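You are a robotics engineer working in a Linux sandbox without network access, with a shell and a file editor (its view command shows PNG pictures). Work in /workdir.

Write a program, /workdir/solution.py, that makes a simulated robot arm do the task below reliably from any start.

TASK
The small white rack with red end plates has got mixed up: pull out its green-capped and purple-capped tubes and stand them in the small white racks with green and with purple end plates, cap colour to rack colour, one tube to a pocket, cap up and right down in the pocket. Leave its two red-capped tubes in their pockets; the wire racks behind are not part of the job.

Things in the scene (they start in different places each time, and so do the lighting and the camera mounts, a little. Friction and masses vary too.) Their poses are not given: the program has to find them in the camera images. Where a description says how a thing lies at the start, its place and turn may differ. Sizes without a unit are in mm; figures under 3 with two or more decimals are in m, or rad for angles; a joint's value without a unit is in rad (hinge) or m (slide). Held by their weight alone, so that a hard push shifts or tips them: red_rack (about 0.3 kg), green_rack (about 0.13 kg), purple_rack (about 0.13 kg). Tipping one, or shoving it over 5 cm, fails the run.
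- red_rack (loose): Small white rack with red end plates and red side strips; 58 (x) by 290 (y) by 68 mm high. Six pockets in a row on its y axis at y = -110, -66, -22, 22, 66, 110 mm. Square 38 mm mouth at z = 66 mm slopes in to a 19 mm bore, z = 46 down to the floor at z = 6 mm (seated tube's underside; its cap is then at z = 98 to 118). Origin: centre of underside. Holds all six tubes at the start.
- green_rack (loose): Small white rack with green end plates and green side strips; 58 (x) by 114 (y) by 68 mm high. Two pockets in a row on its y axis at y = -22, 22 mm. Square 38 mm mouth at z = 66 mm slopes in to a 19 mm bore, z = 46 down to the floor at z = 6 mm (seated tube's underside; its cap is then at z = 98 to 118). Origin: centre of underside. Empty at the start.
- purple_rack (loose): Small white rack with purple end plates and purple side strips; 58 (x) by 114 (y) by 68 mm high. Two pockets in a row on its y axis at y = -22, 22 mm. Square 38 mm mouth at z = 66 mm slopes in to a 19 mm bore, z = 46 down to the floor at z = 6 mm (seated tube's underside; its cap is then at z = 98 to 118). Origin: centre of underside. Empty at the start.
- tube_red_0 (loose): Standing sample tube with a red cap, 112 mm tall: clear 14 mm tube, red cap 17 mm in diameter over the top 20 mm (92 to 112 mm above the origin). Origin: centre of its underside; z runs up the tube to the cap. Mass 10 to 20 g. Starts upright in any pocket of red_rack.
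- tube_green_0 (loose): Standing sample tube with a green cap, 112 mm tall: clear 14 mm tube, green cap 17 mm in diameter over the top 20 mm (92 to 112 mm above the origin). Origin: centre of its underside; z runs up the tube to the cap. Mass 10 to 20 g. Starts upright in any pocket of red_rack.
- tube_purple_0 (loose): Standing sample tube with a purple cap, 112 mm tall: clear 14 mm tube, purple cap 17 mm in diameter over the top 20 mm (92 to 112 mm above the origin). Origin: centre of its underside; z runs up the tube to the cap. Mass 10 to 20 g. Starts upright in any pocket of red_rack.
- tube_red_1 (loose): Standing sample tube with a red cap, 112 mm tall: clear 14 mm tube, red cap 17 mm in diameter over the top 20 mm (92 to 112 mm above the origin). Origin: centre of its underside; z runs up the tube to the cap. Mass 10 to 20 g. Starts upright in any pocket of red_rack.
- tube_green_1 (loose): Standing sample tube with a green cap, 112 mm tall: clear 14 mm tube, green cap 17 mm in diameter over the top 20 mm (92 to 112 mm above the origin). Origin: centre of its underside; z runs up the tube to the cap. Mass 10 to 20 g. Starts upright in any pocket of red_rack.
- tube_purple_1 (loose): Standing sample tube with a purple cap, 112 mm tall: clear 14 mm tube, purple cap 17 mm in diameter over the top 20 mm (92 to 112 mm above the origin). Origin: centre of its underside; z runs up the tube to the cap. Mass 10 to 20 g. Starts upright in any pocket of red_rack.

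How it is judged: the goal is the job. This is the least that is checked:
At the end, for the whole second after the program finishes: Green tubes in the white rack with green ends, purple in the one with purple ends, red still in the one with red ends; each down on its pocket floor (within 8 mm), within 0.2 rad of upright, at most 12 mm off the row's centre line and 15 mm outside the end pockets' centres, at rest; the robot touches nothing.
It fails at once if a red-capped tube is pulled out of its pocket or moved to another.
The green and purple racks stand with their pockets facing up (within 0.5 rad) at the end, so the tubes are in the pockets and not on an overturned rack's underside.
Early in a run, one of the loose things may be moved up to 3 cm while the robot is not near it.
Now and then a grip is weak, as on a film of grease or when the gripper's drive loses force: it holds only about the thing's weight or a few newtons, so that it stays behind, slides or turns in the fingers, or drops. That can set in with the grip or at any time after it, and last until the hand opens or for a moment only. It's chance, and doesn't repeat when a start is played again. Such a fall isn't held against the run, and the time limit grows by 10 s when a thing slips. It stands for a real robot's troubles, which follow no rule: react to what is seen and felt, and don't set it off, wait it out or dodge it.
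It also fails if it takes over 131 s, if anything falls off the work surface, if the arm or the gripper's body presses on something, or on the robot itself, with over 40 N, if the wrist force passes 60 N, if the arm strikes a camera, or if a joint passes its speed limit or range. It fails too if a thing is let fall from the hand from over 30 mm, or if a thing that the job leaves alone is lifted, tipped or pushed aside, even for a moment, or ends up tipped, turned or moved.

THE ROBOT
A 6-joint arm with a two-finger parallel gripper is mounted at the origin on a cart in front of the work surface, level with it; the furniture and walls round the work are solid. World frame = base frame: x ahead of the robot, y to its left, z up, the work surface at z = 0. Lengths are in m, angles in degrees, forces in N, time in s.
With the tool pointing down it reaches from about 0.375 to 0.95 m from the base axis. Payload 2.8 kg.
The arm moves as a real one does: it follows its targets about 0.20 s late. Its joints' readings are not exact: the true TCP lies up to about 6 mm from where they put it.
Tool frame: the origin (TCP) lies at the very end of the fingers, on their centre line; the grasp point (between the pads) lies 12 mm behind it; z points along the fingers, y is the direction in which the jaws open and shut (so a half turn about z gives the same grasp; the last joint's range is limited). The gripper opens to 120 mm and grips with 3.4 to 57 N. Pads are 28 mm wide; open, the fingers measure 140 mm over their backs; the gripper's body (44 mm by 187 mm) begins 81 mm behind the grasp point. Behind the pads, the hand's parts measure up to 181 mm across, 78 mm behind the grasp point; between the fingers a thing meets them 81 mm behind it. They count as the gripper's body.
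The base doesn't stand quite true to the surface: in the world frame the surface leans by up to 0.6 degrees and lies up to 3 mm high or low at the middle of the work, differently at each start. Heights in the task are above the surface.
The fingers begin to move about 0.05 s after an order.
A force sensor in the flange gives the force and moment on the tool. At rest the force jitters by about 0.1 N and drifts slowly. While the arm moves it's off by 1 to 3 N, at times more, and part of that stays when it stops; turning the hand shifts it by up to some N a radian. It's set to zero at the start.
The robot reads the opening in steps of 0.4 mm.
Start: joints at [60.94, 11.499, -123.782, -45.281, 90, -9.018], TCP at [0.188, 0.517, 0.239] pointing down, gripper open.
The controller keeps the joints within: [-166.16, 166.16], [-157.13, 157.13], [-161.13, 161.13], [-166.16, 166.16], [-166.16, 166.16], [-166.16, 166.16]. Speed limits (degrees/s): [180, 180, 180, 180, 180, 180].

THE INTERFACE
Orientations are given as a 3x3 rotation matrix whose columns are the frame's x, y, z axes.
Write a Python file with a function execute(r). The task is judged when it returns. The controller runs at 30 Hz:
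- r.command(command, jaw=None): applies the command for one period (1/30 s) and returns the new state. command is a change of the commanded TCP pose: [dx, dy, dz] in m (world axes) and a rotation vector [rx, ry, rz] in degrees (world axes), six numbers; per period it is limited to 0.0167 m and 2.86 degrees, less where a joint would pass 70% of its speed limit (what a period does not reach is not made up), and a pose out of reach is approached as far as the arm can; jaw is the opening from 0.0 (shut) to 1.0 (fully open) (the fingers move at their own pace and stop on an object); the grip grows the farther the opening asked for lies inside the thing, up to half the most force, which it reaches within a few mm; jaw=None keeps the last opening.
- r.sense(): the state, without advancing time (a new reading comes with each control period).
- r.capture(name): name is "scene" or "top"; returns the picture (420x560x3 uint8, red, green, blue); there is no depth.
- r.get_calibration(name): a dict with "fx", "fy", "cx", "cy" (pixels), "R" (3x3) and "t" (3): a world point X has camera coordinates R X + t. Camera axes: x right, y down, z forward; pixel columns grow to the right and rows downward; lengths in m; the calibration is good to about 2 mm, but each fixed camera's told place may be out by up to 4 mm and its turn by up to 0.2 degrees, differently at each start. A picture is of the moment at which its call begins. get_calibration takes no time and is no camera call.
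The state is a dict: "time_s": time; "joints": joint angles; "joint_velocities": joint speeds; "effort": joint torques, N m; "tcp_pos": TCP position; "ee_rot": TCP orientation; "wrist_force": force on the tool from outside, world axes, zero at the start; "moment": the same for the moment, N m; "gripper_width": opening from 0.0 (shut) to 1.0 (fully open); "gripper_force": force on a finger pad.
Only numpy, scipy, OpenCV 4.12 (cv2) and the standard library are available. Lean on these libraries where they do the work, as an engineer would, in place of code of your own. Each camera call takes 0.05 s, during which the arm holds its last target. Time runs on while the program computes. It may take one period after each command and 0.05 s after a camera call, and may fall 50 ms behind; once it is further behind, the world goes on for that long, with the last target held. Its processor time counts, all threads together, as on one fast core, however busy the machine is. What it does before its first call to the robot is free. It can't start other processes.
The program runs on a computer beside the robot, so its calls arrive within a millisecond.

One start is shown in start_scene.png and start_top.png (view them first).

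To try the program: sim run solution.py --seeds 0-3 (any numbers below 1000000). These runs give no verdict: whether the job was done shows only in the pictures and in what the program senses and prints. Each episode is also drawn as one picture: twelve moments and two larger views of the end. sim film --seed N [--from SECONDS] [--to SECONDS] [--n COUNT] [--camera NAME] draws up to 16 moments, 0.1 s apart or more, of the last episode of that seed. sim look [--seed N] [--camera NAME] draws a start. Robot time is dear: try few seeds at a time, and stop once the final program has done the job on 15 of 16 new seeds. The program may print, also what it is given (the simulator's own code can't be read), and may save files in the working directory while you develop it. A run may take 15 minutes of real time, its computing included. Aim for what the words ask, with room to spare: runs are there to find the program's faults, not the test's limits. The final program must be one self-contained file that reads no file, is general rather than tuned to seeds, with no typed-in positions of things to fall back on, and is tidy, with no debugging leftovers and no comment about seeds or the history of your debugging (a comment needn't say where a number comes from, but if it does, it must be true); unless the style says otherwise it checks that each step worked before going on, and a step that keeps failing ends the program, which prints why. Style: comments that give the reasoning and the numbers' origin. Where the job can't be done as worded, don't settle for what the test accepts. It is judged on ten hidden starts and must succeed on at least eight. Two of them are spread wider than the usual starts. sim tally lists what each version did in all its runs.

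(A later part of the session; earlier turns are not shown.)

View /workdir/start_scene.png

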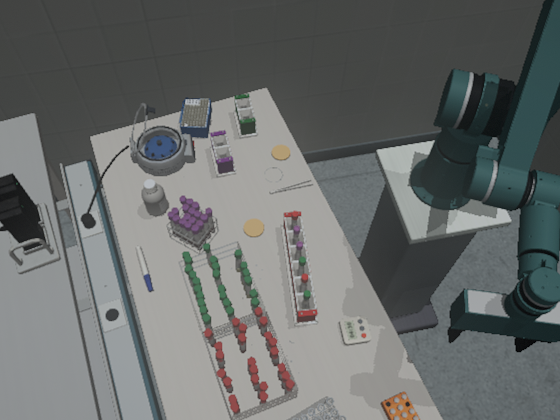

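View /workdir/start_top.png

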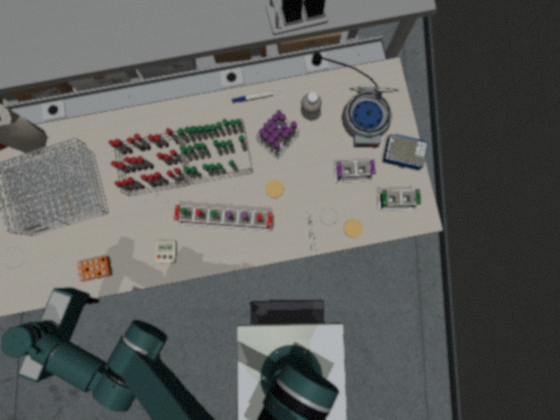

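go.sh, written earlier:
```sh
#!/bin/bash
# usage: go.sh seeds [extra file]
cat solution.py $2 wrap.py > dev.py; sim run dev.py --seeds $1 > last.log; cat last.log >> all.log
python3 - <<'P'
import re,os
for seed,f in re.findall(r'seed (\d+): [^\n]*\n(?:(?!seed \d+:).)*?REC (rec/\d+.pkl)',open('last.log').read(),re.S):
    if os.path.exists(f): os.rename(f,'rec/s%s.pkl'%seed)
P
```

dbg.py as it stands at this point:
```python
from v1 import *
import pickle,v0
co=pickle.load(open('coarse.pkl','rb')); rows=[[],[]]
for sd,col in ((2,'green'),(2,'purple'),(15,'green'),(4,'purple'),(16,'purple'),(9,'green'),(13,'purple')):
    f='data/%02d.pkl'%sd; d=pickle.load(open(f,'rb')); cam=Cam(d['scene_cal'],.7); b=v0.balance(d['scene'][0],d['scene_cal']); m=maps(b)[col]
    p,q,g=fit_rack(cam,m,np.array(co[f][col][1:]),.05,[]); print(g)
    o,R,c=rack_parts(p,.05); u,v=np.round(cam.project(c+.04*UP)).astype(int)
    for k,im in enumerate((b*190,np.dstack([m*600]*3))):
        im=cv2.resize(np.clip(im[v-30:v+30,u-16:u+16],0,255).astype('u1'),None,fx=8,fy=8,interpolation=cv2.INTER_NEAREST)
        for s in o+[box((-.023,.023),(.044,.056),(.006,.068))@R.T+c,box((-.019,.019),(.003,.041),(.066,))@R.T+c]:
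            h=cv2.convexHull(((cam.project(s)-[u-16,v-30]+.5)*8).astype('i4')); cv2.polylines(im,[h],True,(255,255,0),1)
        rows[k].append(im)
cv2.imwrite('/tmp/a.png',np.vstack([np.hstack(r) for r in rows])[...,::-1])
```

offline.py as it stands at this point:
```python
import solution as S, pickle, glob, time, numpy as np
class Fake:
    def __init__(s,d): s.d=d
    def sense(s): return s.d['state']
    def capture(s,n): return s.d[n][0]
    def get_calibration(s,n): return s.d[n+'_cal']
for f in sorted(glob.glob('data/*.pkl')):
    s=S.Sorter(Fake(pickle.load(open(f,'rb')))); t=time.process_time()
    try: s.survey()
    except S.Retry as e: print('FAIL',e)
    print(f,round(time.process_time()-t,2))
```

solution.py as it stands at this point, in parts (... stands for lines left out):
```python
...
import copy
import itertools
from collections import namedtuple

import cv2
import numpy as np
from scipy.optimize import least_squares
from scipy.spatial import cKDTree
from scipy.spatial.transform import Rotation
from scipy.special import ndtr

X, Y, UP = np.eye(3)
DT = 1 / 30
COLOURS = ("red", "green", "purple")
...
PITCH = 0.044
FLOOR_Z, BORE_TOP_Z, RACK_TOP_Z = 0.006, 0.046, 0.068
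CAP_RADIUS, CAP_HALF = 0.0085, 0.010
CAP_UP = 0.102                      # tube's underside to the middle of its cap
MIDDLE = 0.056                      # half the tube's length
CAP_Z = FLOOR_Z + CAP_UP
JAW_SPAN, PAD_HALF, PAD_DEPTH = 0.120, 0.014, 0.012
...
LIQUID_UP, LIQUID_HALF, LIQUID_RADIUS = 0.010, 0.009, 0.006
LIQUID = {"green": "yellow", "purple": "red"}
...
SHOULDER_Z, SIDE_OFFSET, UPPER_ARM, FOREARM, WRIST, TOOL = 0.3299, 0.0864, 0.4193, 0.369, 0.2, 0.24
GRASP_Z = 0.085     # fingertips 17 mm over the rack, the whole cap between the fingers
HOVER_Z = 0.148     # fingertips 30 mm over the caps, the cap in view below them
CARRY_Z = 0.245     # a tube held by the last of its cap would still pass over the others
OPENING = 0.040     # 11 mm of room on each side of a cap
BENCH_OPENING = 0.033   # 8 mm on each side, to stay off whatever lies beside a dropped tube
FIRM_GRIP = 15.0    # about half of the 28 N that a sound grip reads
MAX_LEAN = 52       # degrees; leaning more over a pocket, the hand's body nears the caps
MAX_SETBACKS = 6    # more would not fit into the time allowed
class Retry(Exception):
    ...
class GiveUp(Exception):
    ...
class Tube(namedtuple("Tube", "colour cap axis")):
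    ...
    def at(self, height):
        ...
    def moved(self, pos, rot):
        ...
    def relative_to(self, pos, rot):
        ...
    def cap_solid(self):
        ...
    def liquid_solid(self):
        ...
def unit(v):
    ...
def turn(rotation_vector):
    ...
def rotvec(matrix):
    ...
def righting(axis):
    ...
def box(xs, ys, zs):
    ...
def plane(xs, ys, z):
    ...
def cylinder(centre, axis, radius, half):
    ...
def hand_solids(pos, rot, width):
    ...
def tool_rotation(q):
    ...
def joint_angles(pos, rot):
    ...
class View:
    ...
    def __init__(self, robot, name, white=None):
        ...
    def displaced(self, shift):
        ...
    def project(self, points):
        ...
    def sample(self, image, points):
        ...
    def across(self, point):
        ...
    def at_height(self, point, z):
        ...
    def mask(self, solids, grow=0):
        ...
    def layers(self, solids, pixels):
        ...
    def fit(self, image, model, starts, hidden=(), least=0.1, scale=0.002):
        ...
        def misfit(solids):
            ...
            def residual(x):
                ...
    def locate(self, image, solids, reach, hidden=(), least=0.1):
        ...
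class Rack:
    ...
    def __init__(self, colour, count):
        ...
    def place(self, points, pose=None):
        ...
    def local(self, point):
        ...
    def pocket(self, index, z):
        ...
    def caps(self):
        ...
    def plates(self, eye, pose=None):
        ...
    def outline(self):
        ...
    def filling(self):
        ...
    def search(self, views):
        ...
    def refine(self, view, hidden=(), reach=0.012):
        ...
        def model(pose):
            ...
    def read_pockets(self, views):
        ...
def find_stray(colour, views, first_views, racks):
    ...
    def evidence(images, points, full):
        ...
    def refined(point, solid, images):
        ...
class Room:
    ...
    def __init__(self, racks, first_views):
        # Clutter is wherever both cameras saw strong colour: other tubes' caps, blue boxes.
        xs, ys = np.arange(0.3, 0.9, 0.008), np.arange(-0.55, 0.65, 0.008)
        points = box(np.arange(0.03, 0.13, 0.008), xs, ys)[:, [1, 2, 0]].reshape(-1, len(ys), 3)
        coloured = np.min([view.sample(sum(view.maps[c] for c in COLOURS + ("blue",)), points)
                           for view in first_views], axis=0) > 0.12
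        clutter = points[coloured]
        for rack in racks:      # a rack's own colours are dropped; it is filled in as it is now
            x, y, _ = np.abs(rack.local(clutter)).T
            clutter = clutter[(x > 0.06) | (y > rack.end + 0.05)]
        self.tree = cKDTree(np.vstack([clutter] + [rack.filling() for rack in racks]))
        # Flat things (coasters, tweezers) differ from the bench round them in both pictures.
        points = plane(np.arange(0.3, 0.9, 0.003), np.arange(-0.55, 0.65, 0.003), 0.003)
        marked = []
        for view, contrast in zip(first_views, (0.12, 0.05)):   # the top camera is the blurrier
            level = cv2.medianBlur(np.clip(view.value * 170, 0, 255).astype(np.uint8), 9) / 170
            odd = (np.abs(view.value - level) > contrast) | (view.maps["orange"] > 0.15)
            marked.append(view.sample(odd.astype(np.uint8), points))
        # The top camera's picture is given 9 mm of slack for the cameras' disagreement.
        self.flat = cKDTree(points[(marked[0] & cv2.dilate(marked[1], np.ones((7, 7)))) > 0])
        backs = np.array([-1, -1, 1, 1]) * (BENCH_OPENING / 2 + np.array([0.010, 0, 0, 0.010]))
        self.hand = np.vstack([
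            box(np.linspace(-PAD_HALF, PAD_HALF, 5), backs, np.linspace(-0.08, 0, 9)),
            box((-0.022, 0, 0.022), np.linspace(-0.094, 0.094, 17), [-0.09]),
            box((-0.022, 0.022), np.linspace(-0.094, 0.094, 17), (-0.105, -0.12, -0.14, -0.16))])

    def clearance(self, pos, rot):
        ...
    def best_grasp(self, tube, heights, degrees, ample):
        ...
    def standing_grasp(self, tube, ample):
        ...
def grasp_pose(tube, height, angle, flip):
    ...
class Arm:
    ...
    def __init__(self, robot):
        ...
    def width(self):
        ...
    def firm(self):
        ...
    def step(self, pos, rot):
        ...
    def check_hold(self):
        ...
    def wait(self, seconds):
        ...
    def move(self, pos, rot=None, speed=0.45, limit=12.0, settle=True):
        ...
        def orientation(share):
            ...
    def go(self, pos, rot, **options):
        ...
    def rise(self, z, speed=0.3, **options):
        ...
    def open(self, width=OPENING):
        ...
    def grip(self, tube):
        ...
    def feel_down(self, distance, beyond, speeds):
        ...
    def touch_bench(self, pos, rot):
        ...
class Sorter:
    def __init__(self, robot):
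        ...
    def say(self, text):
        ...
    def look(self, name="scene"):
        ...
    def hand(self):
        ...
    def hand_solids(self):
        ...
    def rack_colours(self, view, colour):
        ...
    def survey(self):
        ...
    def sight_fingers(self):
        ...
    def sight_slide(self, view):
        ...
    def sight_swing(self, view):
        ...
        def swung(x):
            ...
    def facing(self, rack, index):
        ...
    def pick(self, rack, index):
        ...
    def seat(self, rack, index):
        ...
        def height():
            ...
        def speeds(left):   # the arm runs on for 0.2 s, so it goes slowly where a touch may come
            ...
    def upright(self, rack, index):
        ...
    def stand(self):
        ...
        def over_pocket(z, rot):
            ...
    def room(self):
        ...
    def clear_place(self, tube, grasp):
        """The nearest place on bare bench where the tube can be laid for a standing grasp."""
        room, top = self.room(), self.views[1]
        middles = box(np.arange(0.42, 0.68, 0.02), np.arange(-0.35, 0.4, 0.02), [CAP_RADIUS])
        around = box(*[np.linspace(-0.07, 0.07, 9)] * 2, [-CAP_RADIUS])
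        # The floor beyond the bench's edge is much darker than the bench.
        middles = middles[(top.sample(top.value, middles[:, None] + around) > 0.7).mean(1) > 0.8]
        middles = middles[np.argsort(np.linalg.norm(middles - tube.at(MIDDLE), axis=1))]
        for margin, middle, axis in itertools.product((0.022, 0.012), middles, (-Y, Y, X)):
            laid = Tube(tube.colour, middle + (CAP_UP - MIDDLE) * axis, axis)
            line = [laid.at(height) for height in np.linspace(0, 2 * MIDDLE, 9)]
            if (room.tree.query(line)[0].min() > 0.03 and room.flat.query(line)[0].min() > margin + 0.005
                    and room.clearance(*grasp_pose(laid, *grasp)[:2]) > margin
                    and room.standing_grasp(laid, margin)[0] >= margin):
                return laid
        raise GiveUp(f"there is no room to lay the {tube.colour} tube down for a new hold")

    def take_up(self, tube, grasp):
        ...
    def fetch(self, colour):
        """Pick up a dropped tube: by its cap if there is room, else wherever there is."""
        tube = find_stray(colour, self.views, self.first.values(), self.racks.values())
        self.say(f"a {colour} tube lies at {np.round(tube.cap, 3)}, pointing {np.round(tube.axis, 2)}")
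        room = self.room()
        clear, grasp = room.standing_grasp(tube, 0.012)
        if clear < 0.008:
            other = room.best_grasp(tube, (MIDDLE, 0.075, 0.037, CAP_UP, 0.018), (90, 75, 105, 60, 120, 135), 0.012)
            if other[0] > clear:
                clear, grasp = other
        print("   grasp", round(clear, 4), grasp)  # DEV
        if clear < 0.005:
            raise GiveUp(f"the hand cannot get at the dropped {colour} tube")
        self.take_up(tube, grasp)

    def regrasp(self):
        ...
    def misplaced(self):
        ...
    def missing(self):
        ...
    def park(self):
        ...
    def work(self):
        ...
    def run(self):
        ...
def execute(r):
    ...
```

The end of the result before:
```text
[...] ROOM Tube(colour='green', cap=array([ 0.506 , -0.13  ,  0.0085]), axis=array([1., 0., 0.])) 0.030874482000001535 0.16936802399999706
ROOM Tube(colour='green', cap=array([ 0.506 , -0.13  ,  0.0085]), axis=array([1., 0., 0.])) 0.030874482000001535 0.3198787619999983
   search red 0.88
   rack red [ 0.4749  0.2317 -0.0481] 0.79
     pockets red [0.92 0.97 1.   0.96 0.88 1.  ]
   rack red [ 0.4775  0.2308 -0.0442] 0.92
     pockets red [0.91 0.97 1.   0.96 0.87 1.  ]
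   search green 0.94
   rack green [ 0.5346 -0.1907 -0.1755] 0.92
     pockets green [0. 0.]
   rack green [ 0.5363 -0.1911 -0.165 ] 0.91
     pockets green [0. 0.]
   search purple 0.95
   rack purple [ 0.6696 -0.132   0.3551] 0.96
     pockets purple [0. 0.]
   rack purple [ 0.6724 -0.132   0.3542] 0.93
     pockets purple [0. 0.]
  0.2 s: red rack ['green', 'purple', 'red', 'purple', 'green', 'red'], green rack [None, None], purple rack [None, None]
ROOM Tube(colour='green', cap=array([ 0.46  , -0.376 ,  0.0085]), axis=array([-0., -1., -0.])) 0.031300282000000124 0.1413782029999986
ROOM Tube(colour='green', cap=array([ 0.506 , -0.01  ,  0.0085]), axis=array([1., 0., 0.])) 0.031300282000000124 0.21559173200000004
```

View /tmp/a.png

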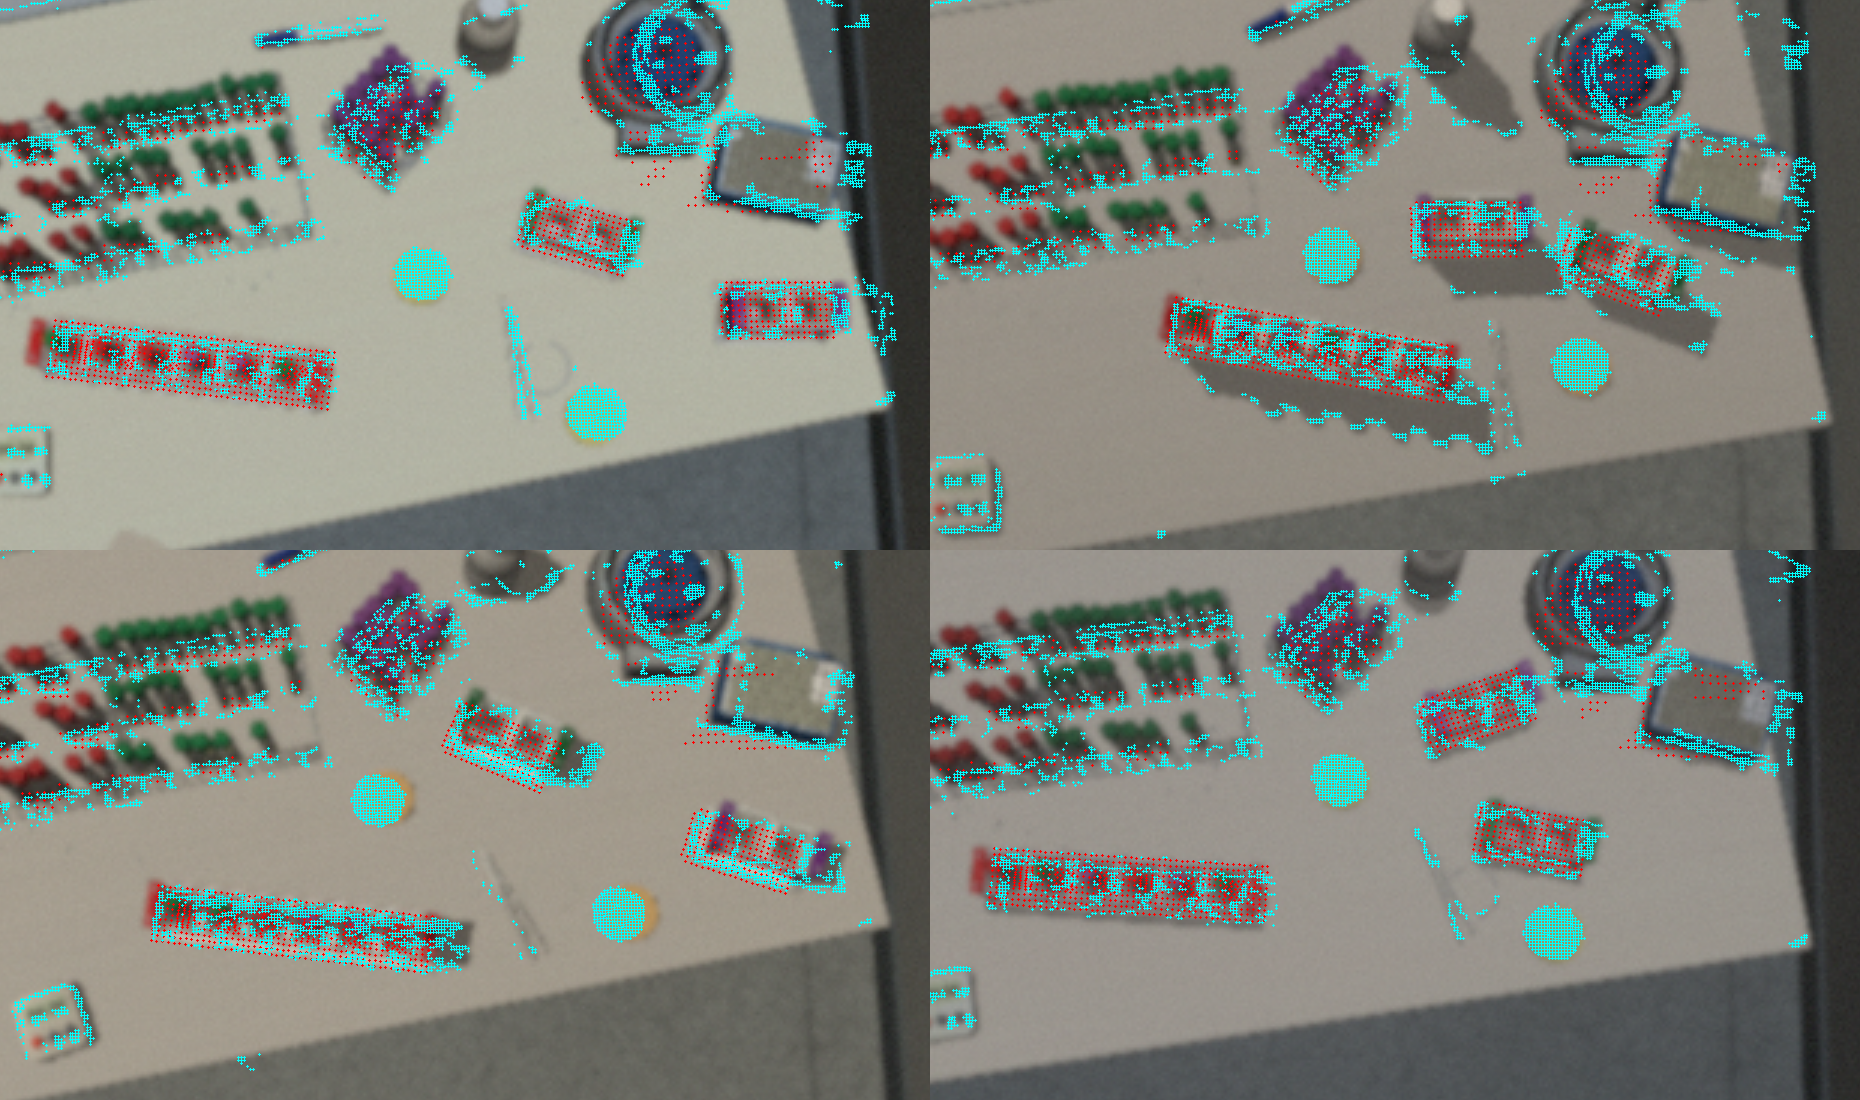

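```bash
cd /workdir; python3 - <<'E'
s=open('solution.py').read()
def rep(a,b):
    global s
    assert s.count(a)==1,(s.count(a),a); s=s.replace(a,b)
rep("import cKDTree","import ConvexHull, cKDTree")
rep("(0.12, 0.05)","(0.08, 0.04)")
i=s.index("        room, top = self.room(), self.views[1]"); j=s.index("        middles = middles[np.argsort")
s=s[:i]+'''        room = self.room()
        # Whatever lies between things that stand on the bench is bench too.
        edges = ConvexHull(room.tree.data[:, :2]).equations
        middles = box(np.arange(0.38, 0.7, 0.02), np.arange(-0.4, 0.44, 0.02), [CAP_RADIUS])
        middles = middles[(middles[:, :2] @ edges[:, :2].T + edges[:, 2]).max(1) < -0.045]
'''+s[j:]
open('solution.py','w').write(s)
E
sed -i 's/^for f in sorted/for f in [] if __name__!="__main__" else sorted/' offline.py
python3 - <<'E' | grep ROOM
import solution as S,pickle,numpy as np,cv2,time
from offline import Fake
for k in range(18):
    s=S.Sorter(Fake(pickle.load(open('data/%02d.pkl'%k,'rb')))); s.survey(); o=[]
    for g in ((.056,np.pi/2,1),(.056,np.pi/2,-1),(.075,2.09,1)):
        t1=time.process_time()
        try: t=s.clear_place(S.Tube('green',np.array([.5,-.1,0]),S.X),g); o+=[t.at(.056)[:2].round(2),t.axis[:2],round(time.process_time()-t1,1)]
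        except Exception as e: o+=[e]
    print('ROOM',k,*o)
E
./go.sh 4-7 drop.py; grep -v -E "pockets|search|  rack |fingers \[" last.log
```

```text
ROOM 0 there is no room to lay the green tube down for a new hold there is no room to lay the green tube down for a new hold there is no room to lay the green tube down for a new hold
ROOM 1 there is no room to lay the green tube down for a new hold there is no room to lay the green tube down for a new hold there is no room to lay the green tube down for a new hold
ROOM 2 [ 0.52 -0.14] [-0. -1.] 0.1 [ 0.52 -0.14] [-0. -1.] 0.1 [ 0.52 -0.14] [0. 1.] 0.1
ROOM 3 [ 0.54 -0.1 ] [-0. -1.] 0.1 [ 0.54 -0.1 ] [-0. -1.] 0.1 [ 0.54 -0.1 ] [-0. -1.] 0.1
ROOM 4 [ 0.52 -0.18] [-0. -1.] 0.1 [ 0.52 -0.18] [-0. -1.] 0.1 there is no room to lay the green tube down for a new hold
ROOM 5 [0.48 0.  ] [-0. -1.] 0.1 [ 0.48 -0.02] [1. 0.] 0.0 [0.48 0.  ] [-0. -1.] 0.1
ROOM 6 [0.52 0.  ] [-0. -1.] 0.1 [0.52 0.  ] [-0. -1.] 0.1 [0.52 0.  ] [-0. -1.] 0.1
ROOM 7 there is no room to lay the green tube down for a new hold there is no room to lay the green tube down for a new hold there is no room to lay the green tube down for a new hold
ROOM 8 there is no room to lay the green tube down for a new hold there is no room to lay the green tube down for a new hold there is no room to lay the green tube down for a new hold
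ROOM 9 there is no room to lay the green tube down for a new hold there is no room to lay the green tube down for a new hold there is no room to lay the green tube down for a new hold
ROOM 10 there is no room to lay the green tube down for a new hold there is no room to lay the green tube down for a new hold there is no room to lay the green tube down for a new hold
ROOM 11 there is no room to lay the green tube down for a new hold there is no room to lay the green tube down for a new hold there is no room to lay the green tube down for a new hold
ROOM 12 [ 0.54 -0.12] [-0. -1.] 0.1 [ 0.54 -0.12] [-0. -1.] 0.1 [0.46 0.04] [-0. -1.] 0.1
ROOM 13 [ 0.54 -0.14] [1. 0.] 0.2 [ 0.54 -0.14] [1. 0.] 0.2 [0.46 0.38] [0. 1.] 0.3
ROOM 14 there is no room to lay the green tube down for a new hold there is no room to lay the green tube down for a new hold there is no room to lay the green tube down for a new hold
ROOM 15 [ 0.52 -0.14] [0. 1.] 0.0 [ 0.52 -0.14] [0. 1.] 0.1 [ 0.5  -0.16] [-0. -1.] 0.0
ROOM 16 there is no room to lay the green tube down for a new hold there is no room to lay the green tube down for a new hold there is no room to lay the green tube down for a new hold
ROOM 17 [0.54 0.04] [-0. -1.] 0.2 [0.54 0.04] [-0. -1.] 0.2 there is no room to lay the green tube down for a new hold
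seed 4: ran (105.36 s, 3.42 s of it while the program computed)
  peaks (forces smoothed over 0.04 s; joint_speed as a share of its limit): {'wrist_N': 15.17, 'joint_speed': 0.43}
  printed:
    REC rec/479083.pkl
      0.0 s: red rack ['green', 'purple', 'purple', 'red', 'red', 'green'], green rack [None, None], purple rack [None, None]
      0.0 s: taking a green tube from pocket 0 of the red rack
       cap [ 0.5 -0.8  0.3] 0.91
       slide 4.5 0.98
    TEST DROP at [ 0.61551404 -0.14355811  0.24424065]
       slide -7.2 0.93
     11.0 s: the tube slipped out of the fingers
     14.2 s: red rack [None, 'purple', 'purple', 'red', 'red', 'green'], green rack [None, None], purple rack [None, None]
       stray cap [ 0.445  -0.107   0.0085] 1.97
       stray axis [-0.84  0.54  0.  ] 3.12
          [-3.4 -1.7  1.9] 0.94
          [-0.1  1.6 -0.2] 0.85
          [-4.1  1.8 -0.8] 0.83
          [-4.5  1.3 -0.8] 0.97
     14.2 s: a green tube lies at [ 0.442 -0.108  0.009], pointing [-0.85  0.52  0.01]
       grasp 0.012 (0.018, np.float64(1.5707963267948966), 1)
       felt 3.5 [ 0.4 -0.1  0. ] 5.4
     23.8 s: laying it down at [ 0.52  -0.226  0.008] for a hold on its cap
       felt 6.7 [-0.3  0.5 -0.1] 7.0
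       laid [-0.8 -3.4  2.9] 0.91
       felt 4.5 [ 0.   0.1 -1.2] 5.2
       slide -8.9 0.92
       slide 2.8 0.94
       swing [-0.012 -0.008] 0.89
       felt -0.7 [ 0.2 -0.2  1.2] -0.7
     50.4 s: taking a purple tube from pocket 1 of the red rack
       cap [ 0.6 -0.9  0.4] 0.96
       slide 2.2 0.98
       slide 0.6 0.93
       slide 1.8 0.95
       swing [-0.056  0.003] 0.87
       felt 2.3 [ 0.6 -0.2 -0.9] 2.8
     68.4 s: taking a purple tube from pocket 2 of the red rack
       cap [ 0.8 -0.5  0.1] 0.94
       slide 2.9 0.99
       slide 2.2 0.92
       slide 1.4 0.94
       swing [-0.036 -0.011] 0.73
       felt 3.0 [ 0.  -0.7  0.2] 3.0
     84.6 s: taking a green tube from pocket 5 of the red rack
       cap [ 0.5 -0.3  0. ] 0.94
       slide 3.2 0.98
       slide 1.9 0.96
       slide -0.0 0.94
       swing [-0.008 -0.006] 0.76
       felt 2.8 [-0.3 -0.2 -0.3] 3.7
    103.5 s: red rack [None, None, None, 'red', 'red', None], green rack ['green', 'green'], purple rack ['purple', 'purple']
    103.5 s: all four tubes stand in the racks of their colour
seed 5: ran (14.91 s, 1.69 s of it while the program computed)
  peaks (forces smoothed over 0.04 s; joint_speed as a share of its limit): {'wrist_N': 1.61, 'joint_speed': 0.43}
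  printed:
    REC rec/481276.pkl
      0.0 s: red rack ['purple', 'green', 'red', 'purple', 'red', 'green'], green rack [None, None], purple rack [None, None]
      0.0 s: taking a purple tube from pocket 0 of the red rack
       cap [ 1.2  0.2 -0.3] 0.96
       slide 3.2 0.98
    TEST DROP at [ 0.60591398 -0.10099411  0.24798567]
     10.0 s: the tube slipped out of the fingers
     12.9 s: red rack [None, 'green', 'red', 'purple', 'red', 'green'], green rack [None, None], purple rack [None, None]
       stray cap [ 0.625  -0.293   0.0085] 1.0
       stray axis [-0.98  0.21  0.  ] 2.41
          [-7.8 -6.2  5.6] 0.0
          [ 0.9  2.1 -0.3] 0.84
          [-15.2   3.6  -3.9] 0.0
          [-8.1  4.1 -3.5] 0.84
     12.9 s: a purple tube lies at [ 0.626 -0.291  0.008], pointing [-0.98  0.2   0.  ]
       grasp 0.0034 (0.075, np.float64(1.0471975511965976), 1)
    stopped: the hand cannot get at the dropped purple tube
seed 6: ran (54.43 s, 2.27 s of it while the program computed)
  peaks (forces smoothed over 0.04 s; joint_speed as a share of its limit): {'wrist_N': 9.31, 'joint_speed': 0.44}
  printed:
    REC rec/212692.pkl
      0.0 s: red rack ['green', 'purple', 'red', 'purple', 'green', 'red'], green rack [None, None], purple rack [None, None]
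      0.0 s: taking a green tube from pocket 0 of the red rack
       cap [ 0.9 -0.1 -0.1] 0.9
       slide 4.0 0.98
       slide -0.0 0.94
       slide 4.2 0.94
       swing [-0.039 -0.003] 0.84
       felt -0.6 [0.1 0.1 1.4] -0.6
     16.1 s: taking a purple tube from pocket 1 of the red rack
       cap [-0.1  0.6 -0.3] 0.94
       slide 4.3 0.98
       slide 0.4 0.95
       slide -1.8 0.93
       swing [-0.011 -0.006] 0.69
       felt -0.5 [ 0.2 -0.2  2.1] -0.4
     31.2 s: taking a purple tube from pocket 3 of the red rack
       cap [ 0.1 -1.2  0.5] 0.94
     36.9 s: the grip is weak or the tube has slid: putting it back for a new hold
       felt None [ 0.4 -0.1  0.7] -9.7
       slide 10.7 0.99
       cap [ 0.4 -2.2  0.9] 0.95
       slide 3.4 0.99
    TEST DROP at [0.59534979 0.01270996 0.24942354]
     49.6 s: the tube slipped out of the fingers
     52.4 s: red rack [None, None, 'red', None, 'green', 'red'], green rack [None, 'green'], purple rack [None, 'purple']
       stray cap [ 0.703  -0.05    0.0085] 1.67
       stray axis [ 0.5  -0.87  0.  ] 2.9
          [-0.5 -2.6  1.7] 0.36
          [1.3 1.1 0.3] 0.86
          [-0.  -0.5  0.3] 0.82
          [ 2.8 -5.5  0.6] 0.67
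     52.4 s: a purple tube lies at [ 0.704 -0.049  0.009], pointing [ 0.52 -0.85  0.  ]
       grasp 0.0035 (0.018, np.float64(2.0943951023931953), 1)
    stopped: the hand cannot get at the dropped purple tube
seed 7: ran (52.91 s, 2.58 s of it while the program computed)
  peaks (forces smoothed over 0.04 s; joint_speed as a share of its limit): {'wrist_N': 9.71, 'joint_speed': 0.69}
  printed:
    REC rec/266920.pkl
      0.0 s: red rack ['red', 'purple', 'green', 'green', 'purple', 'red'], green rack [None, None], purple rack [None, None]
      0.0 s: taking a purple tube from pocket 1 of the red rack
       cap [ 0.4 -0.1 -0. ] 0.93
       slide 0.5 0.95
       slide 2.1 0.92
       slide -1.2 0.93
       swing [-0.007 -0.007] 0.76
       felt -1.6 [-0.6 -0.8 -0.5] -0.6
     17.1 s: taking a green tube from pocket 2 of the red rack
       cap [-1.  -0.5  0.5] 0.93
       slide 2.9 0.99
       slide 2.8 0.96
       slide 2.3 0.99
       swing [ 0.015 -0.014] 0.79
       felt -0.3 [-0.5 -0.1 -0.6] 1.3
     31.8 s: taking a green tube from pocket 3 of the red rack
       cap [-0.1 -0.7  0.4] 0.96
       slide 2.9 0.99
    TEST DROP at [0.48456585 0.10662612 0.24862994]
     39.8 s: the tube slipped out of the fingers
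     42.4 s: red rack ['red', None, None, None, 'purple', 'red'], green rack [None, 'green'], purple rack [None, 'purple']
       stray cap [0.631  0.073  0.0085] 1.9
       stray axis [ 0.81 -0.59  0.  ] 3.07
          [-2.   0.6 -0.3] 0.57
          [-0.6  3.5 -0.1] 0.83
          [ 0.3 -1.3  0.6] 0.77
          [-0.3 -0.4 -0.1] 0.92
     42.4 s: a green tube lies at [0.63  0.077 0.008], pointing [ 0.83 -0.56 -0.  ]
       grasp 0.008 (0.018, np.float64(1.5707963267948966), 1)
       felt 3.7 [-0.2  0.2  0.7] 3.8
    stopped: there is no room to lay the green tube down for a new hold
seed 4 drawn, picture: /workdir/pics/film_31_4.png
seed 5 drawn, picture: /workdir/pics/film_31_5.png
seed 6 drawn, picture: /workdir/pics/film_31_6.png
seed 7 drawn, picture: /workdir/pics/film_31_7.png
4 run
```

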